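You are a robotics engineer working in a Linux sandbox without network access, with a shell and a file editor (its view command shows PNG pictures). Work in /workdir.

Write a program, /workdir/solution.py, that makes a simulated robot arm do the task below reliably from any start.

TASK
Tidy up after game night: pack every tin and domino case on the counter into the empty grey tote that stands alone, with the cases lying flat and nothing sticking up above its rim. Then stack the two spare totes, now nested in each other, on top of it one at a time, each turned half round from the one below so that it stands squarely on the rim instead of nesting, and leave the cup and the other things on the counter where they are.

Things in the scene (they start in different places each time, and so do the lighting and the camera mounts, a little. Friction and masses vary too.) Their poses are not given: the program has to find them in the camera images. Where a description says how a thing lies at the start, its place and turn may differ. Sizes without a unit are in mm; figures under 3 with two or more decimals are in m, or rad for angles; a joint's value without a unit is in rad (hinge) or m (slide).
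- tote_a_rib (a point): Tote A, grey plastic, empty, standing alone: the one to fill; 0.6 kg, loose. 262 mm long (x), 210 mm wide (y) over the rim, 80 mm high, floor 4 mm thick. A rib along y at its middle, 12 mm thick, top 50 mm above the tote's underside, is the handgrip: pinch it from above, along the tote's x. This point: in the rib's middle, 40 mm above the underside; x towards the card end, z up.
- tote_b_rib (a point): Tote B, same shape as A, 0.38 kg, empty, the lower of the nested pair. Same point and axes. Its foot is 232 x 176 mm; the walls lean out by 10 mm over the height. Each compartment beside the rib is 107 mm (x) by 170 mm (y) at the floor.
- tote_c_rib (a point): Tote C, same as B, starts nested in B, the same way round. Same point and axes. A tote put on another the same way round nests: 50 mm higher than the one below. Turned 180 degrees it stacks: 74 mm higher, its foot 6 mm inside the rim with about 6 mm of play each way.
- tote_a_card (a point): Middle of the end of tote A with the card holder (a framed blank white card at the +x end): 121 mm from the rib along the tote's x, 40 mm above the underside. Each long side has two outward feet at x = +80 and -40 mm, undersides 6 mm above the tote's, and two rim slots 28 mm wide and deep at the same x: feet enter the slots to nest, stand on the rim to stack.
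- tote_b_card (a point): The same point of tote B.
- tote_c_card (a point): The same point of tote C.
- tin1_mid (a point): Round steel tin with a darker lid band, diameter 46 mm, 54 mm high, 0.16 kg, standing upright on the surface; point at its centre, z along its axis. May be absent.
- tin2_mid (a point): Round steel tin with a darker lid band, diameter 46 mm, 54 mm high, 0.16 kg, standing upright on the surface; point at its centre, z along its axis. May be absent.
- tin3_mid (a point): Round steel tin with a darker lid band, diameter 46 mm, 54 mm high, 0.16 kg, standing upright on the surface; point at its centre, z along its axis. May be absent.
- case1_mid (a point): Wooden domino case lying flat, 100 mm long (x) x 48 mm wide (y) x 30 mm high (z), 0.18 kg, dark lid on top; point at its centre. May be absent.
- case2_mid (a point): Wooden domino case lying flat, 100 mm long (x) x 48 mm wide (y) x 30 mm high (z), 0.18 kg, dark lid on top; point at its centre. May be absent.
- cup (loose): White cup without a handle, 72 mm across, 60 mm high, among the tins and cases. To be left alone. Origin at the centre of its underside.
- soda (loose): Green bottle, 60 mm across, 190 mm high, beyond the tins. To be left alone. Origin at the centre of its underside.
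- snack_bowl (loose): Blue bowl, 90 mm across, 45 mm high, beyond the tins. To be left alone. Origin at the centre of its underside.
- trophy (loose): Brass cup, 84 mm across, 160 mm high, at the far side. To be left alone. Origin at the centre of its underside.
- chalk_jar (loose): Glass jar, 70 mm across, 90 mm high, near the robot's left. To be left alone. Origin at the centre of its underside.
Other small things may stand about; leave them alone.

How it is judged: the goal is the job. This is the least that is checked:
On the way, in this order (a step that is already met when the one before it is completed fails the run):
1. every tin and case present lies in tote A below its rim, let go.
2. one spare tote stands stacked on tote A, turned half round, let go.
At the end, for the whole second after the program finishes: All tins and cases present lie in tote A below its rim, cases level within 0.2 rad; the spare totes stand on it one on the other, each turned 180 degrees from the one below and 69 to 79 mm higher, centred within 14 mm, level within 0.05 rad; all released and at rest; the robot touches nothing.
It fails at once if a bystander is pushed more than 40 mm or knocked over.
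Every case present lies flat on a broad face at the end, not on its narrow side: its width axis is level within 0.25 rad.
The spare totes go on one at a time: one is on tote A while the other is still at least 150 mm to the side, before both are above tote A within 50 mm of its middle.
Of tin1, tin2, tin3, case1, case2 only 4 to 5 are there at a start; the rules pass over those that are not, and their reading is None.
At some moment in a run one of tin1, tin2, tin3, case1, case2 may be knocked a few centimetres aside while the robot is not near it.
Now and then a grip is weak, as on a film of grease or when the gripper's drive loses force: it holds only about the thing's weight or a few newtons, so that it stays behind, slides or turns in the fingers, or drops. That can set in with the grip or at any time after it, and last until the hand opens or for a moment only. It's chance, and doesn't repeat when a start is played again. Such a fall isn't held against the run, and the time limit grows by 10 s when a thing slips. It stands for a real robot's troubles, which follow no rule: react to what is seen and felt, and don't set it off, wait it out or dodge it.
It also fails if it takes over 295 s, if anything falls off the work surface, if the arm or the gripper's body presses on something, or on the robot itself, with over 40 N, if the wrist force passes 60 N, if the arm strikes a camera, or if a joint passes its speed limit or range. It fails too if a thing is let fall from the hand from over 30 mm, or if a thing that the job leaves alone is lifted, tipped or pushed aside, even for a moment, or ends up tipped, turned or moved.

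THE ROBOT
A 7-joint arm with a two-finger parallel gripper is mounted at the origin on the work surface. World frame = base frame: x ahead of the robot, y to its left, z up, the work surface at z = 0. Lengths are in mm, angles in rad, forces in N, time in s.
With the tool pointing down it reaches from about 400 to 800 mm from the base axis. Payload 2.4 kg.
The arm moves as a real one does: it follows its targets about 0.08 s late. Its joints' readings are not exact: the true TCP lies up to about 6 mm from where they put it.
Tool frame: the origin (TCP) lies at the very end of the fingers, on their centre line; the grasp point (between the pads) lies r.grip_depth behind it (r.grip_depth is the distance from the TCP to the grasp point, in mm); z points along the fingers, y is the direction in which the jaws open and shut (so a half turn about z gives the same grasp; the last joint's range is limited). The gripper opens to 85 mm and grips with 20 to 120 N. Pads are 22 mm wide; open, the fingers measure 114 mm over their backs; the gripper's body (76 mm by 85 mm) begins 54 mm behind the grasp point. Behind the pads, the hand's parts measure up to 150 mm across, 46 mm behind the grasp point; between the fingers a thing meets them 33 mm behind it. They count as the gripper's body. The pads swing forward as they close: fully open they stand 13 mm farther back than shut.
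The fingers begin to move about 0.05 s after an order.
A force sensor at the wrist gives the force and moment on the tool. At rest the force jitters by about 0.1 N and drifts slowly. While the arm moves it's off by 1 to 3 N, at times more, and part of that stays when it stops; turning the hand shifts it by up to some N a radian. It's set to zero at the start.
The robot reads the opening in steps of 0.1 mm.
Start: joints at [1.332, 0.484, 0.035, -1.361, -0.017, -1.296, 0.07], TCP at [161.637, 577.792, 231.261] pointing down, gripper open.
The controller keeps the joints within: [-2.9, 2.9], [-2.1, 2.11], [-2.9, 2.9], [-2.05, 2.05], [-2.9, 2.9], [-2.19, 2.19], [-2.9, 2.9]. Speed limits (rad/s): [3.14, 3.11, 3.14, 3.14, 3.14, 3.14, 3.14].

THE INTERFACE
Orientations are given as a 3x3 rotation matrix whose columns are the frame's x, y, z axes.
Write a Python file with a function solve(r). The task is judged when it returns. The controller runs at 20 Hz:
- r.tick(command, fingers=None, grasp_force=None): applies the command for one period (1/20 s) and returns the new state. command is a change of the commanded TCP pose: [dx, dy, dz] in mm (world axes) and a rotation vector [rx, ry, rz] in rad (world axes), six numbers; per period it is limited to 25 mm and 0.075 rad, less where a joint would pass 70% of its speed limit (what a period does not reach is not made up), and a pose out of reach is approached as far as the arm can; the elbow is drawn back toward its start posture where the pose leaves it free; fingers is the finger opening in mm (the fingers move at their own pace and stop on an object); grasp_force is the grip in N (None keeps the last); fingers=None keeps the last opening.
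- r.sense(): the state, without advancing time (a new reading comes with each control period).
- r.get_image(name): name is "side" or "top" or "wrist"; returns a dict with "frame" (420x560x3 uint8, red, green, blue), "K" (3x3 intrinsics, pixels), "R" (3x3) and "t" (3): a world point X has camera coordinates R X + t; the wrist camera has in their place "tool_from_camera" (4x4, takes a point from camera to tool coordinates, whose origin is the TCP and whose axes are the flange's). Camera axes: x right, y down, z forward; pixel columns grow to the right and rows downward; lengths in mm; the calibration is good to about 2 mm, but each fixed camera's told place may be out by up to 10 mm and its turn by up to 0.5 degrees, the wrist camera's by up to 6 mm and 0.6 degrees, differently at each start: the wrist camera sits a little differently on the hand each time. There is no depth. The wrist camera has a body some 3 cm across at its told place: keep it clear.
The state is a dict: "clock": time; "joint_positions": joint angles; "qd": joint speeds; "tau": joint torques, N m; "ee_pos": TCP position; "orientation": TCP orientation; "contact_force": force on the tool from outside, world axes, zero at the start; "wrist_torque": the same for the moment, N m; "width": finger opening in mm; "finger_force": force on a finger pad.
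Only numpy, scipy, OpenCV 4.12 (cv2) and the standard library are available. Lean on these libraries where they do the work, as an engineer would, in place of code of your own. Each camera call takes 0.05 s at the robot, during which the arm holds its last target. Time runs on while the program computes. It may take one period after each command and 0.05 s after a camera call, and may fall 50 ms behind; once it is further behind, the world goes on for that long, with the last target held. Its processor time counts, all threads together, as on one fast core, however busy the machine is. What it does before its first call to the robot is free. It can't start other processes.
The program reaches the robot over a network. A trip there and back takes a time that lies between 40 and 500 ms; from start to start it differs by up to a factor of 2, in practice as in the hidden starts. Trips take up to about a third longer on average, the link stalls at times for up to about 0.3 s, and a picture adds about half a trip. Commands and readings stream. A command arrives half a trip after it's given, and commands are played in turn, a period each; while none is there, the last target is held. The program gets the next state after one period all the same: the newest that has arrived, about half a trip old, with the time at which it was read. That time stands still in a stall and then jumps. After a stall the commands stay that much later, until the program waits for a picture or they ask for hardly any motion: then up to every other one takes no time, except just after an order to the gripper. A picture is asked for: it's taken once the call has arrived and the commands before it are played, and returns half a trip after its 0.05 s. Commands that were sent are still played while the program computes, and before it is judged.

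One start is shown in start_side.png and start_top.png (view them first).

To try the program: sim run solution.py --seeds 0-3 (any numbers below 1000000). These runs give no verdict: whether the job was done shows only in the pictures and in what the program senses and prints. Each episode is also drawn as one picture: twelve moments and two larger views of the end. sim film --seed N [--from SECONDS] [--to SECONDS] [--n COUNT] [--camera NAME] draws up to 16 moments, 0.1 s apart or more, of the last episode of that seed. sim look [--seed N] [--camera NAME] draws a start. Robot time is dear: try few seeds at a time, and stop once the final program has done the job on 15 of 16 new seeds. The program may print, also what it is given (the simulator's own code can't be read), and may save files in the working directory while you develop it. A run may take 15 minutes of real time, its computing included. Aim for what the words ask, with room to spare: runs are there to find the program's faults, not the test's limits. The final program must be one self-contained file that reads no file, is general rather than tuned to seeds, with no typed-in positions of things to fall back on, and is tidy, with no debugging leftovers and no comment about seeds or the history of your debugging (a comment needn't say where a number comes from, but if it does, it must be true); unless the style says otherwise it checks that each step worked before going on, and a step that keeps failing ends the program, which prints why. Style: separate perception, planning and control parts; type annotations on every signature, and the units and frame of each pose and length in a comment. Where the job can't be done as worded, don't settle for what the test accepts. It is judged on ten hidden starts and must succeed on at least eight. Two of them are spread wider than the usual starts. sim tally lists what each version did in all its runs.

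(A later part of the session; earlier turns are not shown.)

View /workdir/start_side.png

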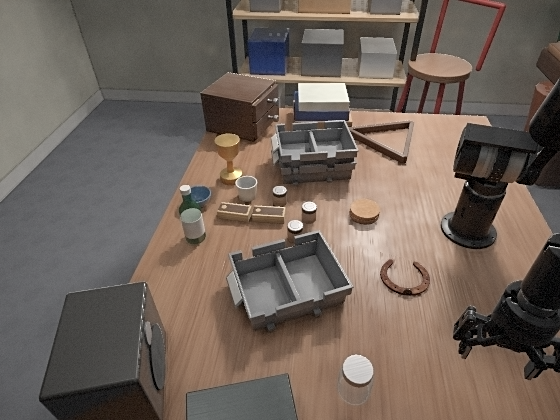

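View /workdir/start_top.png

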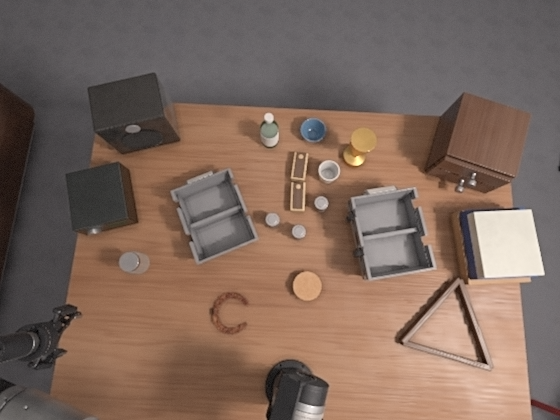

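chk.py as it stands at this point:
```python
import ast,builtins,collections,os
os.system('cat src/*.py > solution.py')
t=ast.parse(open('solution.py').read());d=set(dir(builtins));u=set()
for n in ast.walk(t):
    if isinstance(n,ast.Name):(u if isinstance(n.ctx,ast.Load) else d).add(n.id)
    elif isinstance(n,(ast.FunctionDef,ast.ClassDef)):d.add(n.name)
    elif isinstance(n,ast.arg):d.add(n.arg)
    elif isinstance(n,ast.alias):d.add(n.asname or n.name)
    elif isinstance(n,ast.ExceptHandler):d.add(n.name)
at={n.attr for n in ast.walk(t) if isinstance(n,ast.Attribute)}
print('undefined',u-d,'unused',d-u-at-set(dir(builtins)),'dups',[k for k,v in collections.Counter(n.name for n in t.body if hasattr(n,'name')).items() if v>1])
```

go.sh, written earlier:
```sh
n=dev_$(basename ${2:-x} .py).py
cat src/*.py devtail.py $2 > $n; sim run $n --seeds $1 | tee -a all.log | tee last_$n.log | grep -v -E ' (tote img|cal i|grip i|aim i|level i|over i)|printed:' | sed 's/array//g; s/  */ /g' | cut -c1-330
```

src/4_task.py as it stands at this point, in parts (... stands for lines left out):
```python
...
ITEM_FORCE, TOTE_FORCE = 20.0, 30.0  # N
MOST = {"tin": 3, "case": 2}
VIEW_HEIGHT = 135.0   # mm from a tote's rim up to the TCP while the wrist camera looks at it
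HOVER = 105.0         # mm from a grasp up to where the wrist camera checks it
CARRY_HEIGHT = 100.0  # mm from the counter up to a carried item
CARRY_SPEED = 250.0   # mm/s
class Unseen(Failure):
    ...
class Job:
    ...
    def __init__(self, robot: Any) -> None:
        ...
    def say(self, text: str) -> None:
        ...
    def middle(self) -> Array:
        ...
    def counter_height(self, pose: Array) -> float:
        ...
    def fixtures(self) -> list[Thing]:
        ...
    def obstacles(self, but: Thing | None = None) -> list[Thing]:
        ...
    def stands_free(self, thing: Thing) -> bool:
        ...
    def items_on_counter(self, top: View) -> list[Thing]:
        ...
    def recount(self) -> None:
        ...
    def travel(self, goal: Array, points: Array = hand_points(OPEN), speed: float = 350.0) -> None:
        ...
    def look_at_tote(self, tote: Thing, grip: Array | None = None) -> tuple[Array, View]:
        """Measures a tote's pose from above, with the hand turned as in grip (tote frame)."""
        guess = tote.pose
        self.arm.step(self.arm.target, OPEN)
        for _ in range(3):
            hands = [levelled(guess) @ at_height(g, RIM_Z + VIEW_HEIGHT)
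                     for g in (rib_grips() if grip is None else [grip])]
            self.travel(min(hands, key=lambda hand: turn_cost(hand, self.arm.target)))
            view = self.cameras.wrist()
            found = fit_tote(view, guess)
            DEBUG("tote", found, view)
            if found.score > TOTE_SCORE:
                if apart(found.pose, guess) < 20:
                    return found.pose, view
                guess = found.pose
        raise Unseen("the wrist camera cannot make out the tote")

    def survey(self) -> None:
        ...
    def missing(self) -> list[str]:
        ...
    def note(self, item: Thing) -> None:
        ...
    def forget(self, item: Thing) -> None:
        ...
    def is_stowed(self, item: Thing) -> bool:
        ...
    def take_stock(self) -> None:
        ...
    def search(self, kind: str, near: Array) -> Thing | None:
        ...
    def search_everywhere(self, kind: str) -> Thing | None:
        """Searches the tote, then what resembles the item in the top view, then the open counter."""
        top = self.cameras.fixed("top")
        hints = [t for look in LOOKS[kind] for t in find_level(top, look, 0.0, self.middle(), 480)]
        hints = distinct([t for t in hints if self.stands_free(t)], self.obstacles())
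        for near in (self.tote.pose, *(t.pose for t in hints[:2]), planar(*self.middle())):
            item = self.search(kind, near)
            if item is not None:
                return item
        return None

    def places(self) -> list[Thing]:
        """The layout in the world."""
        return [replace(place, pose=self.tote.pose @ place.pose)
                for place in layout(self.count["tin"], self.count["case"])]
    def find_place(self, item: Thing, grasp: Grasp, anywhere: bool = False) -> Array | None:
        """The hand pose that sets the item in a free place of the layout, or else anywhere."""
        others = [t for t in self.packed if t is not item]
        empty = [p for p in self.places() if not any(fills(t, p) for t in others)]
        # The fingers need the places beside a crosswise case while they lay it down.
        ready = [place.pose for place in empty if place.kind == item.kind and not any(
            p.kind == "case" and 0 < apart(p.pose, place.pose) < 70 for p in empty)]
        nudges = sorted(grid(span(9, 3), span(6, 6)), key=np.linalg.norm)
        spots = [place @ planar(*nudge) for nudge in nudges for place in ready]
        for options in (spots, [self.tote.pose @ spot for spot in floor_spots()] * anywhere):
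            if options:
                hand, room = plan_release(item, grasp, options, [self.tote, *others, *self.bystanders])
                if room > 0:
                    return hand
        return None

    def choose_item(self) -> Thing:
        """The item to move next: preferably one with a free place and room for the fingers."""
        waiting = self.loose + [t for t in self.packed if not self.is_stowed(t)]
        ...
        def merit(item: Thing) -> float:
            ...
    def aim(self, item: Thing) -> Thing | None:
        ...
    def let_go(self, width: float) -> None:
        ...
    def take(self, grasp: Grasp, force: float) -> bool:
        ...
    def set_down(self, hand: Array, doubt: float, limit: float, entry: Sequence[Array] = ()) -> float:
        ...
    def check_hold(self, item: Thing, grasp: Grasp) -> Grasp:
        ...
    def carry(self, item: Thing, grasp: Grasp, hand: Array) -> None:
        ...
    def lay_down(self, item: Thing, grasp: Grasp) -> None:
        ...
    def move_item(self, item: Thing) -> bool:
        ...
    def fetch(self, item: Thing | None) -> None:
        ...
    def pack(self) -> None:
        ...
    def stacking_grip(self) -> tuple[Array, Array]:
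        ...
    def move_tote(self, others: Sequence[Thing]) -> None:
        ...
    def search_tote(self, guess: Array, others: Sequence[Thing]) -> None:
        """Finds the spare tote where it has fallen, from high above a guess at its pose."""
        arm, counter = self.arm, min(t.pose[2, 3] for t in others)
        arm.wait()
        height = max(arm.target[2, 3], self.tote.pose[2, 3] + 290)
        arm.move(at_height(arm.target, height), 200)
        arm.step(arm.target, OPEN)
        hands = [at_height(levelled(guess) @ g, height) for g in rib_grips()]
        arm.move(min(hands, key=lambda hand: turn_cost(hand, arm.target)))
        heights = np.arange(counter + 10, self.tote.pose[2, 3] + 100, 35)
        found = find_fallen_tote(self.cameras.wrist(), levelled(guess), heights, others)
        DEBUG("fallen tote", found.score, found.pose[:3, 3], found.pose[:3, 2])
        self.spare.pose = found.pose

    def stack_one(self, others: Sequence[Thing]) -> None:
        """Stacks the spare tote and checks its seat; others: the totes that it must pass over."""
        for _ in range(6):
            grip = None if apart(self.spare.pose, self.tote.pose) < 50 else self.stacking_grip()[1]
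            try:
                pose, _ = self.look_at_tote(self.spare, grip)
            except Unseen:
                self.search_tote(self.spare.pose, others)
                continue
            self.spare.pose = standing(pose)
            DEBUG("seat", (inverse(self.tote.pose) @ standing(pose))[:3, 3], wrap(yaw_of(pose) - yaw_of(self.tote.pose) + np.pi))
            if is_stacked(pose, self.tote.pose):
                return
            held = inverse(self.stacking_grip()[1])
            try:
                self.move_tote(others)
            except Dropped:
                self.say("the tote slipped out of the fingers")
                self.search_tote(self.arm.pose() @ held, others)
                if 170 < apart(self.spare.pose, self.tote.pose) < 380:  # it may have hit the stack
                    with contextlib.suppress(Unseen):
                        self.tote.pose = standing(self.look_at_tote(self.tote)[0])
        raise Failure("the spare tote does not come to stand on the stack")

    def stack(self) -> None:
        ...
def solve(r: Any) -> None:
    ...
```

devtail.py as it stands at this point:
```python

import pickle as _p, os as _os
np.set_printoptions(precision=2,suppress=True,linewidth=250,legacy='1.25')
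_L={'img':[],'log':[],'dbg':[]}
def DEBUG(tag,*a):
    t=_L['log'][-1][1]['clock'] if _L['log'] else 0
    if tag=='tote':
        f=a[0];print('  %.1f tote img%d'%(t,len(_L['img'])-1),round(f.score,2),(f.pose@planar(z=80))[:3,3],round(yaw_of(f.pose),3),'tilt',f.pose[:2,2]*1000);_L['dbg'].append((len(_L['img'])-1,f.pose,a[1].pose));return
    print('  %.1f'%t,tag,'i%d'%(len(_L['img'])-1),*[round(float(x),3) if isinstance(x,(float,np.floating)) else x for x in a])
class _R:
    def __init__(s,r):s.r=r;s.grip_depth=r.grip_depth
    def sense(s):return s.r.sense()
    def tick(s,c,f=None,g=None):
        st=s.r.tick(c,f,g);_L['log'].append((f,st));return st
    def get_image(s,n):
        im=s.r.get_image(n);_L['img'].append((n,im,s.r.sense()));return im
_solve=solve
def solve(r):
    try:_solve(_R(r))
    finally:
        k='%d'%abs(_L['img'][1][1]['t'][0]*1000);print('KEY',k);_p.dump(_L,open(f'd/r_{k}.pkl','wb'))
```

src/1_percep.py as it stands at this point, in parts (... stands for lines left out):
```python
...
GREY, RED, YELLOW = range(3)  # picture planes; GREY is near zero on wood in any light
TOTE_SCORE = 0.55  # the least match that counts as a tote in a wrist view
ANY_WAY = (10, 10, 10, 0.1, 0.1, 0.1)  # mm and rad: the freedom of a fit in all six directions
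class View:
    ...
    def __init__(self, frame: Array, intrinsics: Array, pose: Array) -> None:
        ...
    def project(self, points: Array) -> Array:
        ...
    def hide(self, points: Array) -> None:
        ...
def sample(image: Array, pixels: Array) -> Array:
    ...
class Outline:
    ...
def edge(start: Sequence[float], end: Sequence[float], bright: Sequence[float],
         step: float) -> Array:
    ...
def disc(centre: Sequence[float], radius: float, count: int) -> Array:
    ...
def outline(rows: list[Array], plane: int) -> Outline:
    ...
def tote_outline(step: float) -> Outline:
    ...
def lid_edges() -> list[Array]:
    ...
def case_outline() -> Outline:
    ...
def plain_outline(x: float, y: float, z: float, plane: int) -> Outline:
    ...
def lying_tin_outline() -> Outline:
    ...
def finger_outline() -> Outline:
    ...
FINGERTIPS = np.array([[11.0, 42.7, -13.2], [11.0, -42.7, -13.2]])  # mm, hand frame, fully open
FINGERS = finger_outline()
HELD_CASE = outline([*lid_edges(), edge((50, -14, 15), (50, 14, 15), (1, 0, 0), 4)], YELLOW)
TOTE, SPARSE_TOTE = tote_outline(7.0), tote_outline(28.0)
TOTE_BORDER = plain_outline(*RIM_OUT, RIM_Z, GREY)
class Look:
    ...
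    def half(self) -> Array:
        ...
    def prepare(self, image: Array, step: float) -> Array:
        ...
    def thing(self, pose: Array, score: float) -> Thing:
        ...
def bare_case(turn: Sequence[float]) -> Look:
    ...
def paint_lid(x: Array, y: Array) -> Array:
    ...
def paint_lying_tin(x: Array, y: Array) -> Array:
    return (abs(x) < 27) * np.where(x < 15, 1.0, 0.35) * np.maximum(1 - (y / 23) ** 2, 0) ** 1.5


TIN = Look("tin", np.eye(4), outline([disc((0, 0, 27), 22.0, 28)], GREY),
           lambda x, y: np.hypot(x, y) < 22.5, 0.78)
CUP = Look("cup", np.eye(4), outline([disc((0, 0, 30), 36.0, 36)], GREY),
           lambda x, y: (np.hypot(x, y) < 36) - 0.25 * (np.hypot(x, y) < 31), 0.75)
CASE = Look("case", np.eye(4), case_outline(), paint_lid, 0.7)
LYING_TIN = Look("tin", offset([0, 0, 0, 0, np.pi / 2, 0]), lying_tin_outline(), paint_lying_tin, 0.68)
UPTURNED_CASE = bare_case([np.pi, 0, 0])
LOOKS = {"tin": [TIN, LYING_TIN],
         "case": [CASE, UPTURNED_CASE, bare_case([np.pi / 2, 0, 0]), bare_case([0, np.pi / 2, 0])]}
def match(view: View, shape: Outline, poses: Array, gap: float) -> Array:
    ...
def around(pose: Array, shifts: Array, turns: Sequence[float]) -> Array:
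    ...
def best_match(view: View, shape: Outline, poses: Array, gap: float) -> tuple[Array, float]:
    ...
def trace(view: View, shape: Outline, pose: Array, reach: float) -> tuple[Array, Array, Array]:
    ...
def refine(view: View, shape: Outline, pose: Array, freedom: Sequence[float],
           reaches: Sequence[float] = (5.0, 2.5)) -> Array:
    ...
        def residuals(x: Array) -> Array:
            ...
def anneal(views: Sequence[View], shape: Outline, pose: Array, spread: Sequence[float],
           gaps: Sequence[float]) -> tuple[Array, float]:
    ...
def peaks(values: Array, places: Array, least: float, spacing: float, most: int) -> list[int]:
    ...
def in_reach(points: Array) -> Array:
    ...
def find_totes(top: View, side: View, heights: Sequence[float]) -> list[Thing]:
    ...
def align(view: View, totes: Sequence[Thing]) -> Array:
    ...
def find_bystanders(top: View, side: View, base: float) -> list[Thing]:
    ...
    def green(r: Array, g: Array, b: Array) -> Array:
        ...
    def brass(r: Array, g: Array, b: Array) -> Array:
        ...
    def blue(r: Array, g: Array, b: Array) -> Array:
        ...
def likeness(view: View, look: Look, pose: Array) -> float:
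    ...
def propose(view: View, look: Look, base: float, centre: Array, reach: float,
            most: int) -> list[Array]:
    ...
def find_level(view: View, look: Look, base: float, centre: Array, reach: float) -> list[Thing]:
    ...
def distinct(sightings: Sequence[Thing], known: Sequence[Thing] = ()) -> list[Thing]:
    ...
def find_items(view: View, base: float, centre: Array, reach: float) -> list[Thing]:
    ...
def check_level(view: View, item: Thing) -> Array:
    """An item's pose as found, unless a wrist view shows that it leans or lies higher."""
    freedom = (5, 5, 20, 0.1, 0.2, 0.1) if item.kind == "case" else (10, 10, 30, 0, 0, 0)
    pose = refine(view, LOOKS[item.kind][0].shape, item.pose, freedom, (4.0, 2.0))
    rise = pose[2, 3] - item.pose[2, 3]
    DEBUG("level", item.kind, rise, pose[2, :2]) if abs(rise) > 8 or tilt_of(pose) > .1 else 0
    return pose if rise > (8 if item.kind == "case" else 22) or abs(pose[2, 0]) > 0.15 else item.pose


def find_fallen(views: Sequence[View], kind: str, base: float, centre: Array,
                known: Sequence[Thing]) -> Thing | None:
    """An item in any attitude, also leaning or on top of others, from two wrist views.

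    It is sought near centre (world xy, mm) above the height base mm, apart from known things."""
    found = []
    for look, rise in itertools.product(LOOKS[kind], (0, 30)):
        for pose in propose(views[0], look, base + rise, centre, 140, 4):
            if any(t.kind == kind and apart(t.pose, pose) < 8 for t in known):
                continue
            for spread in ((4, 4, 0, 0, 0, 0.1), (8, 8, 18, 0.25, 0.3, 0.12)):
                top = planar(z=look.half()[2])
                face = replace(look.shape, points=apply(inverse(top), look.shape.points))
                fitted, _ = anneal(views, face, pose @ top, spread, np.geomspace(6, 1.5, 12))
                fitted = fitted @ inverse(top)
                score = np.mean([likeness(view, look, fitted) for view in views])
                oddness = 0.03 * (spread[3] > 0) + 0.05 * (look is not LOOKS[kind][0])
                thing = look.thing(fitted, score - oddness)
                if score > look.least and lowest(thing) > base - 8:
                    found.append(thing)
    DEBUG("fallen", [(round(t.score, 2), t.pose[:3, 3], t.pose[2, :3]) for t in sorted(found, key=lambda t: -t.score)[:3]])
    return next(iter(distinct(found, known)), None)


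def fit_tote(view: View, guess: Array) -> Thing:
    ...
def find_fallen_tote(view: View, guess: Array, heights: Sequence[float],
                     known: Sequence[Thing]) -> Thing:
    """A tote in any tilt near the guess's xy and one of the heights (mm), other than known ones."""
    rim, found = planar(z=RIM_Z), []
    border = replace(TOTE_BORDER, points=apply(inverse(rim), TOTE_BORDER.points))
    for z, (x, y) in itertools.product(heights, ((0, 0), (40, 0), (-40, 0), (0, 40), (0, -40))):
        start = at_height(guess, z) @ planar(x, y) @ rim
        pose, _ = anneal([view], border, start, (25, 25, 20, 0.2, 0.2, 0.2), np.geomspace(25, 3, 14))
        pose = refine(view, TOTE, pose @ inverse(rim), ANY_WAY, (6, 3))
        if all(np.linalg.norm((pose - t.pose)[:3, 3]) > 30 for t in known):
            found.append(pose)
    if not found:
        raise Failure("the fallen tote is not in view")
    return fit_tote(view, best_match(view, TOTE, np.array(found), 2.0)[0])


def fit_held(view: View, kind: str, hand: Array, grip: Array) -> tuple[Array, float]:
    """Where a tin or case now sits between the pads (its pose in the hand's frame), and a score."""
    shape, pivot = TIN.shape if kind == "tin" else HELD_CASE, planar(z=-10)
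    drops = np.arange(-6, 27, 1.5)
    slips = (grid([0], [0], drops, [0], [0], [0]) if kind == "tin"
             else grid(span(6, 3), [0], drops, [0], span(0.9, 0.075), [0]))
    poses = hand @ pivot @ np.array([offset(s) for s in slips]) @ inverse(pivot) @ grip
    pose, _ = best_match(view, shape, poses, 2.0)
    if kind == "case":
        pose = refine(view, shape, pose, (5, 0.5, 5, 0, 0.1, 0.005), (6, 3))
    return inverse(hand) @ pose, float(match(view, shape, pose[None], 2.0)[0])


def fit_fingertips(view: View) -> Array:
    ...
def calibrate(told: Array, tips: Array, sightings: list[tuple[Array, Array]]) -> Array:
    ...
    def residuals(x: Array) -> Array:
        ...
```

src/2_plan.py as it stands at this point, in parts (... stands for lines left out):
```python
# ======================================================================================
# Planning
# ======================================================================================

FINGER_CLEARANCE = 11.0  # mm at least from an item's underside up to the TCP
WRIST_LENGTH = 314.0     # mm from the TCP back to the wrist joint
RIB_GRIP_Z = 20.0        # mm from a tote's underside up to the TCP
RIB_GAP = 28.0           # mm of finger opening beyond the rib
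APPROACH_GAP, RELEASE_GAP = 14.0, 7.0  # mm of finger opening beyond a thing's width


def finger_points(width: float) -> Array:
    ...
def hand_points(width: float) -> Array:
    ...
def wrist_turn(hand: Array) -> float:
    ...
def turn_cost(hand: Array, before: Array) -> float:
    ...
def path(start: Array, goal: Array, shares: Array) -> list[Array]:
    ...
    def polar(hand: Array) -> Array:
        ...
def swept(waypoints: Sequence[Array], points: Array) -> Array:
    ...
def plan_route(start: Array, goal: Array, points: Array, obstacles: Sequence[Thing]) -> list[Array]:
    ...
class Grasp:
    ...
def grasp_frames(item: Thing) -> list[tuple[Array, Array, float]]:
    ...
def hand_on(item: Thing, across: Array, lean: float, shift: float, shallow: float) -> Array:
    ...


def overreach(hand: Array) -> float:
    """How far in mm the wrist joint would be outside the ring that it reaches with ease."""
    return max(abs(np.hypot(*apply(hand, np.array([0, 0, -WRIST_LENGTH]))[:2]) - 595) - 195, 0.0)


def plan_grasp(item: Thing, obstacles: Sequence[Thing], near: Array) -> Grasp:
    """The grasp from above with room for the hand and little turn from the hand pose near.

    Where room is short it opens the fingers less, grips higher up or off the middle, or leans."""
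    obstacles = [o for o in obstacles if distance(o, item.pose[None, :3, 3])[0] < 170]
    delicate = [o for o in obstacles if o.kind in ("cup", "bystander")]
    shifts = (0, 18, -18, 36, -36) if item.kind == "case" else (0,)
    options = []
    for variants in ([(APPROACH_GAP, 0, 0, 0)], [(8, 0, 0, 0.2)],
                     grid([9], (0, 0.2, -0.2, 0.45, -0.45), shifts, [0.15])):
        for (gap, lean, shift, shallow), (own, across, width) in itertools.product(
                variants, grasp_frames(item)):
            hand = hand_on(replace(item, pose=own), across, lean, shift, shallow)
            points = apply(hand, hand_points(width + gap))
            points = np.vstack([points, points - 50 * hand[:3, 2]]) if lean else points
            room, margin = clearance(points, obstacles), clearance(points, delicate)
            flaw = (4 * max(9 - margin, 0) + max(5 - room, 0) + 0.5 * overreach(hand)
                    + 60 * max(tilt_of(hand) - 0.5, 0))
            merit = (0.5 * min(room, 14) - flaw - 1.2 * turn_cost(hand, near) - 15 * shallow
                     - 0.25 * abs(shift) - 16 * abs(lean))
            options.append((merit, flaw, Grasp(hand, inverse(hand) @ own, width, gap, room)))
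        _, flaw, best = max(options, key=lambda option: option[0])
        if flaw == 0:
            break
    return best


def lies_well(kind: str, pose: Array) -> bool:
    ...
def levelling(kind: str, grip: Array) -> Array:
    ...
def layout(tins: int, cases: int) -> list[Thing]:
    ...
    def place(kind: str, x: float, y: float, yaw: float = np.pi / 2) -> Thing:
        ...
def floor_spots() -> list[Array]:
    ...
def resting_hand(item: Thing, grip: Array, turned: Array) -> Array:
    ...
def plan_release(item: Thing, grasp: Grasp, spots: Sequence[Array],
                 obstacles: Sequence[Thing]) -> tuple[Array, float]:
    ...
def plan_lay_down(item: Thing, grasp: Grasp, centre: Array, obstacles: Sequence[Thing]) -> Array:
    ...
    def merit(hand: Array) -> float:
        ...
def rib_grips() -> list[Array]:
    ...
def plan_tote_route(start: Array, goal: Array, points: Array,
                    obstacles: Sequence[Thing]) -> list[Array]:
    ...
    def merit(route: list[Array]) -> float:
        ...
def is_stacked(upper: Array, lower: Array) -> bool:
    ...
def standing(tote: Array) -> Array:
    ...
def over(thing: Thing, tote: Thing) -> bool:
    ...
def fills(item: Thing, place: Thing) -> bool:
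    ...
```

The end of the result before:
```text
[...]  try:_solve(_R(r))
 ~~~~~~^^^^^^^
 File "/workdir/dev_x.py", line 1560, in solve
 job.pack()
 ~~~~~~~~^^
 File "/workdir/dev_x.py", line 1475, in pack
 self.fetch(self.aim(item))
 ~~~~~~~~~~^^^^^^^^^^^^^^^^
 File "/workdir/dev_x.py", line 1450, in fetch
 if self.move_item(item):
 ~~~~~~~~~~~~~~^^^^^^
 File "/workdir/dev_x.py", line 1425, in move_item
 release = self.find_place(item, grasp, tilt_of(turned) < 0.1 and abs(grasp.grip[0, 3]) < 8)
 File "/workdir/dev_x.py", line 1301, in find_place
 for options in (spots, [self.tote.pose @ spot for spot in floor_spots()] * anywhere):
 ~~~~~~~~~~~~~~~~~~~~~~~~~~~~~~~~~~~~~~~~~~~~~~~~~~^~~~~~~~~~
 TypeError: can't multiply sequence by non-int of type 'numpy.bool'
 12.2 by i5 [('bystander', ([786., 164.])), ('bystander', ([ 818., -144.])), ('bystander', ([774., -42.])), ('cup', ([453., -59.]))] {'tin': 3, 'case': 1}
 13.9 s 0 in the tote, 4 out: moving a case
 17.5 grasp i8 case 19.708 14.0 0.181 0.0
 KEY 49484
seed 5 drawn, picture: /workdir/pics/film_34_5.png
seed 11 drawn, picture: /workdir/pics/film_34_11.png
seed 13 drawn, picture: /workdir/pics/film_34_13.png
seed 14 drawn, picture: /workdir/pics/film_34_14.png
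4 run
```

```bash
cd /workdir; sed -i 's/for spot in floor_spots()\] \* anywhere)/for spot in floor_spots() if anywhere])/' src/4_task.py; sh go.sh 5,11,13,14 | grep -v -E ' (held|stock|by) '; grep -E "stock" last_dev_x.py.log | grep '\[\]$' | sed 's/array//g; s/  */ /g'
```

```text
seed 5: ran (163.97 s, 6.7 s of it while the program computed)
 peaks (forces smoothed over 0.04 s; joint_speed as a share of its limit): {'wrist_N': 23.26, 'joint_speed': 0.36}
 13.6 s 0 in the tote, 5 out: moving a case
 17.4 grasp i8 case 12.153 14.0 0.27 0.0
 30.1 down i10 True [-0.48 0.8 1.4 ] [-0.46 -1.76 5.85]
 33.7 s 1 in the tote, 4 out: moving a case
 37.1 grasp i13 case 15.669 9.0 0.167 0.2
 48.7 down i15 True [-0.15 0.64 0.73] [-2.5 -0.62 8.04]
 52.1 s 2 in the tote, 3 out: moving a tin
 55.4 grasp i18 tin 30.137 14.0 0.895 0.0
 67.5 down i20 True [-0.49 0.56 -0.63] [-1.29 -0.72 10.09]
 70.3 s 3 in the tote, 2 out: moving a tin
 73.2 grasp i23 tin 52.824 14.0 0.661 0.0
 84.9 down i25 True [-0.16 0.74 -0.28] [-0.27 -0.12 6.38]
 87.8 s 4 in the tote, 1 out: moving a tin
 90.5 grasp i28 tin 65.746 14.0 0.686 0.0
 102.1 down i30 True [-0.02 0.55 -0.13] [-4.05 -0.81 19.17]
 105.0 s stacking the first spare tote
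 109.2 seat i33 [ 133.66 -612.88 50.67] 0.654
 113.2 s the grip missed or is weak
 115.7 seat i34 [ 134.37 -612.01 50.3 ] 0.652
 129.6 down i36 True [ 0.39 0.05 -0.34] [-3.73 -4.97 15.08]
 132.2 seat i37 [ 0.07 1.25 74.07] -0.0
 132.3 s stacking the second spare tote
 135.3 seat i38 [-133.81 613.26 -73.45] -2.489
 140.6 down i38 False [ 0.14 0.05 -3.36] [ 1.82 -2.1 2.07]
 143.1 seat i39 [-134.74 612.39 -73.64] -2.491
 159.6 down i41 True [-0.02 0.49 -0.76] [-4.47 -2.87 14.97]
 162.4 seat i42 [ 0.02 -3.19 74.01] -0.0
 162.5 s totes stacked, 5 of 5 items packed
 KEY 117506
seed 11: ran (133.57 s, 6.51 s of it while the program computed)
 peaks (forces smoothed over 0.04 s; joint_speed as a share of its limit): {'wrist_N': 27.7, 'joint_speed': 0.38}
 12.4 s 0 in the tote, 4 out: moving a case
 15.8 grasp i8 case 22.593 14.0 -0.171 0.0
 28.5 down i10 True [-0.1 -0.46 2.22] [-0.86 3.5 7.43]
 31.2 s 1 in the tote, 3 out: moving a tin
 34.6 grasp i13 tin 13.344 14.0 -1.465 0.0
 46.3 down i15 True [ 0.31 -1.01 1.06] [-3.6 5.61 27.79]
 49.4 s 2 in the tote, 2 out: moving a tin
 52.2 grasp i18 tin 40.516 14.0 -1.68 0.0
 64.0 down i20 True [ 0.16 -0.56 -0.98] [-1.19 3.1 9.7 ]
 66.9 s 3 in the tote, 1 out: moving a tin
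 70.3 grasp i23 tin 12.758 9.0 -2.441 0.45
 83.7 down i25 True [-0.64 -0.48 0.28] [-2.99 1.32 15.03]
 87.8 s stacking the first spare tote
 91.4 seat i28 [-319.53 529.77 49.26] 1.574
 106.5 down i30 True [ 0.01 -0.64 -0.8 ] [-1.48 3.31 6.86]
 109.0 seat i31 [ 1.01 -0.84 73.29] -0.0
 109.2 s stacking the second spare tote
 112.5 seat i32 [ 320.29 -530.35 -73.75] -1.567
 129.2 down i34 True [ 0.21 -0.29 -0.18] [-3.11 2.57 14.82]
 131.9 seat i35 [-1.37 -1.31 74.09] 0.003
 132.1 s totes stacked, 4 of 4 items packed
 KEY 43984
seed 13: ran (138.88 s, 5.56 s of it while the program computed)
 peaks (forces smoothed over 0.04 s; joint_speed as a share of its limit): {'wrist_N': 14.34, 'joint_speed': 0.36}
 14.7 s 0 in the tote, 4 out: moving a case
 18.6 grasp i8 case 23.439 14.0 0.146 0.0
 31.1 down i10 True [0.49 1.11 2.23] [-0.94 -1.15 4.72]
 33.9 s 1 in the tote, 3 out: moving a tin
 36.3 grasp i13 tin 53.068 14.0 0.898 0.0
 40.9 down i13 False [ 0.44 0.07 -2.48] [0.75 0.51 1.38]
 44.5 fallen i15 [(1.0, ([580.65, 88.02, 20.58]), ([0., 0., 1.])), (0.97, ([580.6 , 85.58, 21.53]), ([ 0.02, -0.1 , 0.99])), (0.97, ([580.35, 85.31, 21.27]), ([ 0.01, -0.11, 0.99]))]
 44.5 grasp i15 tin 50.386 14.0 0.969 0.0
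 56.3 down i17 True [-0.48 0.65 -0.67] [-1.24 -0.54 10.37]
 58.9 s 2 in the tote, 2 out: moving a tin
 61.5 grasp i20 tin 45.892 14.0 0.932 0.0
 72.7 down i22 True [ 0.56 -0.26 -0.6 ] [-1.1 -0.4 5.61]
 75.5 s 3 in the tote, 1 out: moving a tin
 78.6 grasp i25 tin 14.953 14.0 1.14 0.0
 90.6 down i27 True [0.41 0.13 2.76] [-1.28 -0.25 7.06]
 93.7 s stacking the first spare tote
 97.5 seat i30 [ 221.91 -541.93 50.18] 0.207
 111.4 down i32 True [-0.17 0.07 -0.32] [-3.03 -0.69 11.93]
 114.0 seat i33 [-0.11 0.55 74. ] 0.001
 114.1 s stacking the second spare tote
 117.7 seat i34 [-222.71 543.95 -73.56] -2.935
 134.7 down i36 True [0.12 0.05 0.07] [-2.8 -1.41 12.03]
 137.2 seat i37 [-0.35 -2.83 73.89] 0.001
 137.4 s totes stacked, 4 of 4 items packed
 KEY 77826
seed 14: ran (130.75 s, 5.58 s of it while the program computed)
 peaks (forces smoothed over 0.04 s; joint_speed as a share of its limit): {'wrist_N': 24.21, 'joint_speed': 0.38}
 13.8 s 0 in the tote, 4 out: moving a case
 17.3 grasp i8 case 19.701 14.0 0.181 0.0
 28.9 down i10 True [0.1 0.25 0.59] [-1.74 -1.31 5.23]
 31.7 s 1 in the tote, 3 out: moving a tin
 34.8 grasp i13 tin 16.054 14.0 0.963 0.0
 46.7 down i15 True [0.01 0.63 0.44] [-6.02 -2.63 20.76]
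 49.7 s 2 in the tote, 2 out: moving a tin
 52.5 grasp i18 tin 76.364 14.0 1.225 0.0
 64.3 down i20 True [-0.18 0.77 -0.57] [-3.09 -0.67 16.19]
 67.2 s 3 in the tote, 1 out: moving a tin
 70.5 grasp i23 tin 39.358 14.0 1.58 0.0
 82.6 down i25 True [ 0.19 0.43 -0.27] [-3.62 -0.53 17.91]
 85.9 s stacking the first spare tote
 89.6 seat i28 [-174.16 -608.68 49.83] -2.283
 105.0 down i30 True [ 0.03 0.45 -0.15] [-4.17 -1.06 20.14]
 107.9 seat i31 [ 1.19 -0.34 73.73] 0.002
 108.1 s stacking the second spare tote
 111.0 seat i32 [176.59 608.38 -73.64] 0.856
 126.5 down i34 True [-0.21 0.58 -0.02] [-3.48 -0.29 12.89]
 129.0 seat i35 [-0.83 -2.76 74.12] 0.002
 129.2 s totes stacked, 4 of 4 items packed
 KEY 49484
seed 5 drawn, picture: /workdir/pics/film_38_5.png
seed 11 drawn, picture: /workdir/pics/film_38_11.png
seed 13 drawn, picture: /workdir/pics/film_38_13.png
seed 14 drawn, picture: /workdir/pics/film_38_14.png
4 run
 104.9 stock i32 [('tin', 0.94, ([58., 56., 31.]), 0.0), ('case', 0.93, ([-43., -35., 19.]), 0.0), ('tin', 0.92, ([-58., 58., 31.]), 0.0), ('case', 0.88, ([59., 2., 19.]), 0.0), ('tin', 0.87, ([ 58., -54., 31.]), 0.0)] []
 87.6 stock i27 [('case', 0.97, ([-59., -26., 19.]), 0.0), ('tin', 0.95, ([59., 42., 31.]), 0.0), ('tin', 0.95, ([-57., 55., 31.]), 0.0), ('tin', 0.94, ([ 58., -43., 31.]), 0.0)] []
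 93.5 stock i29 [('tin', 0.96, ([-59., 56., 31.]), 0.0), ('tin', 0.94, ([ 58., -42., 31.]), 0.0), ('case', 0.94, ([-61., -28., 19.]), 0.0), ('tin', 0.94, ([59., 42., 31.]), 0.0)] []
 85.6 stock i27 [('tin', 0.99, ([ 59., -42., 31.]), 0.0), ('tin', 0.94, ([59., 43., 31.]), 0.0), ('tin', 0.91, ([-58., 63., 31.]), 0.0), ('case', 0.89, ([-76., -10., 19.]), 0.0)] []
```

```bash
cd /workdir; sed -i 's/grip i|/grip i[0-9]|/' go.sh; cat > stage2.py <<'E'

def _stage(r):
    j=Job(r);j.survey();arm=j.arm;arm.deadline=999
    def drop(kind,where,rot,z):
      for _ in range(3):
        try:
            it=max([t for t in j.loose if t.kind==kind],key=lambda t:plan_grasp(t,j.obstacles(t),arm.target).room)
            it=j.aim(it);g=plan_grasp(it,j.obstacles(it),arm.target)
            if not j.take(g,25):continue
            arm.move(at_height(g.hand,170))
            w=where(g.hand);w=min((w,w@planar(yaw=np.pi)),key=lambda h:turn_cost(h,g.hand))
            h=w@offset([0,0,0,*rot]);arm.move(at_height(h,170));arm.move(at_height(h,z),150);arm.wait();arm.fingers(70);arm.move(at_height(h,200));arm.move(at_height(w,200));j.forget(it);DEBUG('STAGED',kind);return
        except Dropped:arm.move(at_height(arm.target,200))
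    if j.count['tin']==2:
        drop('case',lambda h:j.tote.pose@planar(22,0,0,.4)@DOWN,(0,0,0),95)
        drop('case',lambda h:planar(690,-30,0,0)@DOWN,(1.1,0,0),55)
    else:
        drop('case',lambda h:j.tote.pose@planar(-60,-28,0,np.pi/2)@DOWN,(0,0,0),25)
        drop('tin',lambda h:j.tote.pose@planar(-60,-20,0,np.pi/2)@DOWN,(0,0,0),65)
        drop('tin',lambda h:planar(*h[:3,3])@DOWN,(0,-.85,0),41)
    j.pack();j.say('END %s'%j.lost)
_solve=_stage
E
cat > stage3.py <<'E'

def _stage(r):
    j=Job(r);j.survey();arm=j.arm;j.loose=[];sd=Job.set_down;offs=[(35,20,.1),None,(0,-12,0),None] if j.count['tin']==2 else [None,None]
    if j.count['tin']==3:
        d=(inverse(j.tote.pose)@j.spare.pose)[:2,3];d*=-150/np.linalg.norm(d);offs=[(*d,0),None,(*(-d*.45),0),None]
    def bad(s,hand,*a):
        o=offs.pop(0) if offs and apart(hand,j.tote.pose)<20 else None
        if o is None:return sd(s,hand,*a)
        goal=j.stacking_grip()[0];arm.move(goal@planar(o[0],o[1],0,o[2])@inverse(goal)@arm.target);arm.wait();DEBUG('STAGED')
        arm.step(arm.target,16.)
        for i in range(8):arm.step(arm.target)
        arm.step(arm.target,0.)
        for i in range(10):arm.step(arm.target)
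    Job.set_down=bad
    j.stack();j.say('END')
_solve=_stage
E
sh go.sh 10,6 stage2.py | grep -v ' by '; sh go.sh 1,3 stage3.py
```

```text
seed 10: ran (112.37 s, 5.14 s of it while the program computed)
 peaks (forces smoothed over 0.04 s; joint_speed as a share of its limit): {'wrist_N': 39.76, 'joint_speed': 0.37}
 23.0 STAGED i6 case
 38.2 STAGED i7 case
 40.8 stock i9 [('case', 0.96, ([58., 12., 19.]), 0.0)] [('tin', 0.97, ([518., -81.])), ('tin', 0.96, ([622., -33.])), ('case', 0.88, ([698., -3.]))]
 41.1 s 1 in the tote, 3 out: moving a case
 44.5 grasp i10 case 27.842 14.0 0.303 0.0
 50.1 held i11 0.975 [-0.38 0.21 -0.45] 0.005 22.437
 53.4 held i12 0.988 [-0.57 0.27 -0.51] 0.014 22.417
 57.2 down i12 True [-0.16 -0.22 0.88] [-0.3 2.18 8.11]
 59.9 stock i14 [('case', 0.96, ([-59., -28., 19.]), 0.0), ('case', 0.95, ([58., 11., 19.]), 0.0)] [('tin', 0.98, ([518., -81.])), ('tin', 0.97, ([622., -33.]))]
 60.2 s 2 in the tote, 2 out: moving a tin
 62.6 grasp i15 tin 37.033 14.0 -1.207 0.0
 67.5 held i16 0.904 [ 0. -0. 1.5] 0.0 18.499
 69.6 held i17 0.904 [0. 0. 1.5] 0.0 18.492
 73.7 down i17 False [-0.01 -0.34 -3.62] [ 1.52 -0.78 2.31]
 76.3 stock i19 [('tin', 0.99, ([-57., 55., 31.]), 0.0), ('case', 0.95, ([-59., -28., 19.]), 0.0), ('case', 0.95, ([58., 11., 19.]), 0.0)] [('tin', 0.97, ([622., -33.]))]
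 76.5 s 3 in the tote, 1 out: moving a case
 79.2 grasp i20 case 5.872 9.0 -1.989 0.0
 84.4 held i21 0.848 [-0.39 0.27 0.1 ] 0.035 21.928
 86.2 held i22 0.848 [-0.36 0.26 -0.08] 0.032 21.968
 89.9 down i22 True [0.28 0.35 0.36] [-0.33 1.19 7.21]
 92.6 stock i24 [('tin', 0.99, ([-57., 55., 31.]), 0.0), ('case', 0.95, ([-59., -28., 19.]), 0.0), ('case', 0.94, ([ 61., -28., 19.]), 0.0)] [('tin', 0.96, ([622., -33.]))]
 92.8 s 3 in the tote, 1 out: moving a tin
 95.8 grasp i25 tin 65.894 14.0 -1.255 0.0
 101.2 held i26 0.829 [ 0. -0. 1.5] 0.0 20.818
 103.7 held i27 0.899 [ 0. -0. 1.5] 0.0 20.795
 107.5 down i27 True [ 0.12 -0.37 0.22] [-0.63 1.62 9.76]
 110.0 stock i29 [('tin', 0.99, ([-57., 55., 31.]), 0.0), ('tin', 0.98, ([59., 55., 31.]), 0.0), ('case', 0.96, ([-59., -28., 19.]), 0.0), ('case', 0.95, ([ 61., -28., 19.]), 0.0)] []
 110.2 s END {'tin': 0, 'case': 0}
 KEY 39332
seed 6: ran (120.09 s, 5.92 s of it while the program computed)
 peaks (forces smoothed over 0.04 s; joint_speed as a share of its limit): {'wrist_N': 46.86, 'joint_speed': 0.73}
 24.5 STAGED i6 case
 36.1 STAGED i7 tin
 51.6 STAGED i8 tin
 56.4 stock i10 [('case', 0.75, ([-53., -30., 19.]), 0.0)] [('tin', 0.97, ([690., 5.])), ('tin', 0.82, ([608., 80.]))]
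 60.6 fallen i13 [(0.98, ([ 455.05, -374.78, 50.66]), ([0., 0., 1.])), (0.94, ([ 455.24, -374.14, 53.67]), ([-0.02, 0.06, 1. ])), (0.94, ([ 450.78, -377.07, 56.99]), ([-0.22, -0.01, 0.97]))]
 60.8 s 2 in the tote, 2 out: moving a tin
 62.8 grasp i14 tin 14.629 14.0 -1.407 0.0
 67.5 held i15 0.649 [ 0. 0. -1.5] 0.0 20.873
 69.2 held i16 0.753 [ 0. 0. -1.5] 0.0 20.837
 73.5 down i16 False [ 0.29 -0.14 -3.26] [-1.09 -3.36 -1.6 ]
 75.9 stock i18 [('tin', 0.99, ([-57., 54., 31.]), 0.0), ('case', 0.94, ([-53., -30., 19.]), 0.0)] [('tin', 0.97, ([690., 5.])), ('tin', 0.83, ([607., 80.]))]
 76.1 s 2 in the tote, 2 out: moving a tin
 79.1 grasp i19 tin 38.151 14.0 -0.842 0.0
 84.2 held i20 0.828 [-0. 0. -0.] 0.0 20.79
 88.1 held i21 0.893 [0. 0. 1.5] 0.0 20.786
 91.9 down i21 True [ 0.23 -0.26 0.24] [-2.23 -2.94 3.53]
 94.4 stock i23 [('tin', 0.99, ([-57., 54., 31.]), 0.0), ('tin', 0.97, ([59., 41., 31.]), 0.0), ('case', 0.94, ([-53., -30., 19.]), 0.0)] [('tin', 0.83, ([607., 79.]))]
 94.7 s 3 in the tote, 1 out: moving a tin
 101.2 fallen i26 [(0.85, ([610.63, 80.87, 16.76]), ([-1., 0., 0.])), (0.8, ([605.88, 76.58, 20.76]), ([0., 0., 1.])), (0.7, ([616.22, 72.65, 46.76]), ([-1., 0., 0.]))]
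 101.2 grasp i26 tin 29.733 14.0 -0.218 0.0
 114.8 down i28 True [ 0.42 -0.92 -0.12] [-2.14 -2.27 7.09]
 117.7 stock i30 [('tin', 0.99, ([-57., 54., 31.]), 0.0), ('tin', 0.97, ([59., 42., 31.]), 0.0), ('case', 0.94, ([-53., -30., 19.]), 0.0), ('tin', 0.8, ([ 56., -31., 27.]), 1.57)] []
 117.8 s END {'tin': 0, 'case': 0}
 KEY 44324
seed 6 drawn, picture: /workdir/pics/film_40_6.png
seed 10 drawn, picture: /workdir/pics/film_40_10.png
2 run
seed 1: ran (89.92 s, 3.15 s of it while the program computed)
 peaks (forces smoothed over 0.04 s; joint_speed as a share of its limit): {'wrist_N': 17.31, 'joint_speed': 0.38}
 10.9 by i5 [('bystander', ([820., 176.])), ('bystander', ([ 788., -169.])), ('bystander', ([814., 40.])), ('cup', ([731., -69.]))] {'tin': 2, 'case': 2}
 11.0 s stacking the first spare tote
 15.2 seat i6 [-131.04 -491.46 49.68] 2.198
 26.7 STAGED i8
 34.0 fallen tote i12 0.256 [542. 217.96 -27.28] [-0.28 0.01 0.96]
 39.7 fallen tote i16 0.829 [488.25 219.03 73.8 ] [ 0.01 -0. 1. ]
 41.1 seat i17 [-36.83 -23.65 79.7 ] 0.12
 53.7 down i19 True [ 0.27 0.26 -0.23] [-1.35 0.58 6.66]
 56.3 seat i20 [ 0.88 0.33 73.43] 0.005
 56.5 s stacking the second spare tote
 59.0 seat i21 [134.6 492.56 -73.48] -0.949
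 70.2 STAGED i23
 70.9 s the tote slipped out of the fingers
 73.4 fallen tote i24 0.849 [523.66 237.1 133.17] [-0.05 0.18 0.98]
 75.0 seat i25 [-0.22 15.33 65.89] 0.015
 85.8 down i27 True [ 0.11 -0.05 0.74] [-4.37 -0.04 17.09]
 88.3 seat i28 [-0.62 0.73 74.19] 0.004
 88.5 s END
 KEY 97202
seed 3: ran (97.09 s, 3.23 s of it while the program computed)
 peaks (forces smoothed over 0.04 s; joint_speed as a share of its limit): {'wrist_N': 14.67, 'joint_speed': 0.38}
 12.2 by i5 [('bystander', ([781., 148.])), ('bystander', ([ 806., -141.])), ('bystander', ([788., -18.])), ('cup', ([645., -89.]))] {'tin': 3, 'case': 1}
 12.5 s stacking the first spare tote
 16.7 seat i6 [-102.29 -694.07 49.73] 0.664
 28.7 STAGED i8
 29.4 s the tote slipped out of the fingers
 32.0 fallen tote i9 0.736 [489.51 205.22 65.42] [ 0.04 -0.2 0.98]
 36.0 seat i10 [ -21.31 -149.7 69.58] 0.005
 47.5 down i12 True [-0.53 0.75 -2.36] [-2.56 -0.49 7.19]
 50.1 seat i13 [ 0.71 1.78 73.35] -0.0
 50.3 s stacking the second spare tote
 53.5 seat i14 [103.78 697.01 -73.22] -2.478
 67.3 STAGED i16
 75.2 fallen tote i20 0.376 [495.27 331.68 137.49] [-0.22 0.43 0.87]
 80.4 fallen tote i24 0.78 [490.27 290.44 147.48] [0. 0.01 1. ]
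 82.0 seat i25 [ 8.6 66.08 79.86] 0.011
 92.8 down i27 True [ 0.6 -0.44 -0.3 ] [-3.56 -1.22 13.79]
 95.4 seat i28 [-1.78 0.16 73.92] -0.001
 95.6 s END
 KEY 66141
seed 1 drawn, picture: /workdir/pics/film_42_1.png
seed 3 drawn, picture: /workdir/pics/film_42_3.png
2 run
```

```bash
cd /workdir; python3 - <<'E'
import pickle,numpy as np
for k in('39332','44324'):
    L=pickle.load(open(f'd/r_{k}.pkl','rb'));print(k,'peak at',max((s for f,s in L['log']),key=lambda s:np.linalg.norm(s['contact_force']))['clock'])
def cut(s,a,b,new):
    i=s.index(a);j=s.index(b,i) if b else len(s);return s[:i]+new+s[j:]
def rep(s,a,b):
    assert a in s,a
    return s.replace(a,b)
s=open('src/1_percep.py').read()
s=rep(s,"< 31), 0.75)","< 31), 0.62)")
s=cut(s,"    pose = refine(view, LOOKS[item.kind][0].shape","def find_fallen(",'''    look = LOOKS[item.kind][0]
    pose = refine(view, look.shape, item.pose, freedom, (4.0, 2.0))
    differs = pose[2, 3] - item.pose[2, 3] > (8 if look is CASE else 22) or abs(pose[2, 0]) > 0.15
    return pose if differs and likeness(view, look, pose) > max(item.score, 0.85) else item.pose


''')
open('src/1_percep.py','w').write(s)
s=open('src/2_plan.py').read()
s=cut(s,"def plan_grasp","def plan_grasp",'''def drawn_into_reach(hand: Array) -> Array:
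    """A high, upright hand pose, moved towards the base if the arm would have to stretch."""
    limit = np.sqrt(ARM_LENGTH ** 2 - (hand[2, 3] + WRIST_LENGTH - SHOULDER_Z) ** 2)
    return planar(*hand[:2, 3] * min(limit / np.hypot(*hand[:2, 3]) - 1, 0)) @ hand


''')
s=rep(s,"WRIST_LENGTH = ","SHOULDER_Z = 268.0       # mm above the counter\nARM_LENGTH = 825.0       # mm from shoulder to wrist joint with the elbow still a little bent\nWRIST_LENGTH = ")
open('src/2_plan.py','w').write(s)
s=open('src/4_task.py').read()
s=rep(s,"self.travel(min(hands, key=lambda hand: turn_cost(hand, self.arm.target)))","self.travel(drawn_into_reach(min(hands, key=lambda h: turn_cost(h, self.arm.target))))")
s=cut(s,"        height = max(arm.target[2, 3], self.tote.pose[2, 3] + 290)","    def stack_one",'''        height = max(arm.target[2, 3], self.tote.pose[2, 3] + 300)
        arm.move(drawn_into_reach(at_height(arm.target, height)), 200)
        arm.step(arm.target, OPEN)
        above = min((at_height(levelled(guess) @ grip, height) for grip in rib_grips()),
                    key=lambda hand: turn_cost(hand, arm.target))
        heights = np.arange(counter + 10, self.tote.pose[2, 3] + 100, 35)
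        for shift in (25, 85, -45):
            arm.move(drawn_into_reach(above @ planar(shift)))
            centre = planar(*(above @ planar(shift - 25))[:2, 3], 0, yaw_of(guess))
            found = find_fallen_tote(self.cameras.wrist(), centre, heights, others)
            DEBUG("fallen tote", found and (found.score, found.pose[:3, 3], found.pose[:3, 2]))
            if found is not None:
                self.spare.pose = found.pose
                return
        raise Failure("the spare tote is not to be found the right way up")

''')
open('src/4_task.py','w').write(s)
s=open('src/1_percep.py').read()
s=cut(s,'''        raise Failure("the fallen tote is not in view")''',"def fit_held",'''        return None
    tote = fit_tote(view, best_match(view, TOTE, np.array(found), 2.0)[0])
    return tote if tote.score > TOTE_SCORE else None


''');s=rep(s,"known: Sequence[Thing]) -> Thing:","known: Sequence[Thing]) -> Thing | None:")
open('src/1_percep.py','w').write(s)
s=open('stage2.py').read()
s=cut(s,"    if j.count['tin']==2","    j.pack()","""    if j.tote.pose[1,3]<0:
        drop('tin',lambda h:j.tote.pose@planar(-58,55,0,np.pi/2)@DOWN,(0,0,0),34)
        drop('case',lambda h:j.tote.pose@planar(-58,5,0,np.pi/2)@DOWN,(0,0,0),75)
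        drop('case',lambda h:planar(520,20,0,0)@DOWN,(-1.5,0,0),72)
    else:
        drop('case',lambda h:j.tote.pose@planar(10,0,0,0)@DOWN,(0,0,0),62)
        drop('case',lambda h:planar(480,40,0,1.57)@DOWN,(0,1.42,0),52)
    j.loose=[]
""").replace("w=min((w,w@planar(yaw=np.pi)),key=lambda h:turn_cost(h,g.hand))","w=w if any(rot) else min((w,w@planar(yaw=np.pi)),key=lambda h:turn_cost(h,g.hand))")
# wrist must clear the totes: hold the hand outboard, pointing at the robot's side
s=s.replace("planar(520,20,0,0)@DOWN,(-1.5,0,0),72","planar(470,0,0,0)@DOWN,(1.32,0,0),80").replace("planar(480,40,0,1.57)@DOWN,(0,1.42,0),52","planar(430,0,0,-1.9)@DOWN,(0,-1.3,0),70")
s=s.replace("planar(430,0,0,-1.9)","planar(440,0,0,1.9)")
open('stage2.py','w').write(s)
E
python3 chk.py; sh go.sh 10,1 stage2.py | grep -v ' by '
```

```text
39332 peak at 33.775
44324 peak at 47.3
undefined {'DEBUG'} unused {None, 'solve', 'annotations', '_', '__init__'} dups []
seed 10: ran (91.19 s, 3.63 s of it while the program computed)
 peaks (forces smoothed over 0.04 s; joint_speed as a share of its limit): {'wrist_N': 14.85, 'joint_speed': 0.37}
 22.9 STAGED i6 tin
 35.3 STAGED i7 case
 50.9 STAGED i8 case
 53.8 stock i10 [('tin', 0.99, ([-60., 58., 31.]), 0.0), ('case', 0.94, ([-69., -20., 19.]), 0.0)] [('tin', 0.97, ([619., -32.])), ('case', 0.88, ([465., 22.]))]
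 54.2 s 2 in the tote, 2 out: moving a case
 57.4 grasp i11 case 79.362 14.0 0.032 0.0
 62.6 held i12 0.968 [ 0.04 0.14 -2.17] 0.019 21.018
 65.6 held i13 0.986 [-0.03 0.25 -1.95] 0.018 21.015
 69.5 down i13 True [-0.12 -0.61 -1.27] [-0.19 1.32 7.32]
 72.1 stock i15 [('tin', 0.99, ([-60., 58., 31.]), 0.0), ('case', 0.95, ([ 62., -29., 19.]), 0.0), ('case', 0.94, ([-69., -20., 19.]), 0.0)] [('tin', 0.97, ([619., -32.]))]
 72.3 s 3 in the tote, 1 out: moving a tin
 75.1 grasp i16 tin 63.566 14.0 -1.174 0.0
 80.0 held i17 0.843 [-0. 0. 3.] 0.0 20.895
 82.5 held i18 0.884 [-0. 0. 3.] 0.0 20.876
 86.3 down i18 True [ 0.26 -0.49 0.21] [-0.59 2.63 13.88]
 88.8 stock i20 [('tin', 0.99, ([-60., 58., 31.]), 0.0), ('tin', 0.99, ([60., 55., 31.]), 0.0), ('case', 0.96, ([ 62., -29., 19.]), 0.0), ('case', 0.94, ([-69., -20., 19.]), 0.0)] []
 89.0 s END {'tin': 0, 'case': 0}
 KEY 39332
seed 1: ran (124.94 s, 9.99 s of it while the program computed)
 peaks (forces smoothed over 0.04 s; joint_speed as a share of its limit): {'wrist_N': 21.75, 'joint_speed': 0.46}
 22.1 STAGED i6 case
 37.4 STAGED i7 case
 39.2 stock i9 [('case', 0.89, ([61., 61., 19.]), 0.0)] [('tin', 0.98, ([539., -81.])), ('tin', 0.97, ([639., -40.]))]
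 43.6 fallen i12 [(0.83, ([563.42, 324.33, 13.8 ]), ([-0.07, 0.02, 1. ]))]
 47.5 fallen i14 [(0.83, ([435.13, 23.43, 43.78]), ([-1., 0., 0.])), (0.81, ([437.28, 27.16, 48.07]), ([-1. , 0.06, -0.03])), (0.81, ([439.17, 30.94, 49.8 ]), ([-0.99, -0.12, 0.09]))]
 47.7 s 1 in the tote, 3 out: moving a case
 51.4 fallen i16 [(0.83, ([434.18, 23.2 , 43.78]), ([-1., 0., 0.])), (0.81, ([436.9 , 30.24, 49.81]), ([-0.99, 0.07, -0.08])), (0.81, ([440.9 , 27.2 , 49.88]), ([-0.99, 0.13, 0. ]))]
 51.4 grasp i16 case 81.198 14.0 1.888 0.0
 57.6 s laying the case on the counter to grip it afresh
 66.6 down i17 True [-0.08 -0.33 -2.47] [0.79 0.3 6.66]
 73.7 fallen i19 [(0.9, ([524.93, 45.31, 8.78]), ([ 0., 0., -1.])), (0.89, ([524.4 , 45.11, 8.78]), ([ 0., 0., -1.])), (0.87, ([524.27, 45.81, 7.79]), ([-0.01, -0.03, -1. ]))]
 73.7 grasp i19 case 28.803 14.0 -0.098 0.0
 86.1 down i21 True [ 0.21 0.42 -0.76] [-5.64 -0.59 18.58]
 89.0 stock i23 [('case', 0.87, ([61., 61., 19.]), 0.0), ('case', 0.92, ([ 59., -21., 19.]), 0.0)] [('tin', 0.98, ([539., -81.])), ('tin', 0.97, ([639., -40.]))]
 89.3 s 2 in the tote, 2 out: moving a tin
 92.2 grasp i24 tin 11.442 14.0 1.198 0.0
 97.0 held i25 0.879 [0. 0. 0.] 0.0 20.69
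 99.7 held i26 0.691 [0. 0. 1.5] 0.0 20.679
 103.4 down i26 True [0.18 0.65 0.49] [-0.85 0.3 5.99]
 105.9 stock i28 [('tin', 0.96, ([-58., 57., 31.]), 0.0), ('case', 0.87, ([61., 61., 19.]), 0.0), ('case', 0.98, ([ 60., -26., 19.]), 0.0)] [('tin', 0.97, ([638., -40.]))]
 106.1 s 3 in the tote, 1 out: moving a tin
 109.0 grasp i29 tin 19.908 14.0 2.057 0.0
 113.9 held i30 0.903 [0. 0. 0.] 0.0 20.776
 116.2 held i31 0.903 [0. 0. 0.] 0.0 20.769
 120.0 down i31 True [0.1 0.6 0.66] [-2.51 1.74 22.05]
 122.5 stock i33 [('tin', 0.96, ([-58., 57., 31.]), 0.0), ('tin', 0.96, ([-59., -56., 31.]), 0.0), ('case', 0.87, ([61., 61., 19.]), 0.0), ('case', 0.98, ([ 60., -26., 19.]), 0.0)] []
 122.6 s END {'tin': 0, 'case': 0}
 KEY 97202
seed 1 drawn, picture: /workdir/pics/film_44_1.png
seed 10 drawn, picture: /workdir/pics/film_44_10.png
2 run
```

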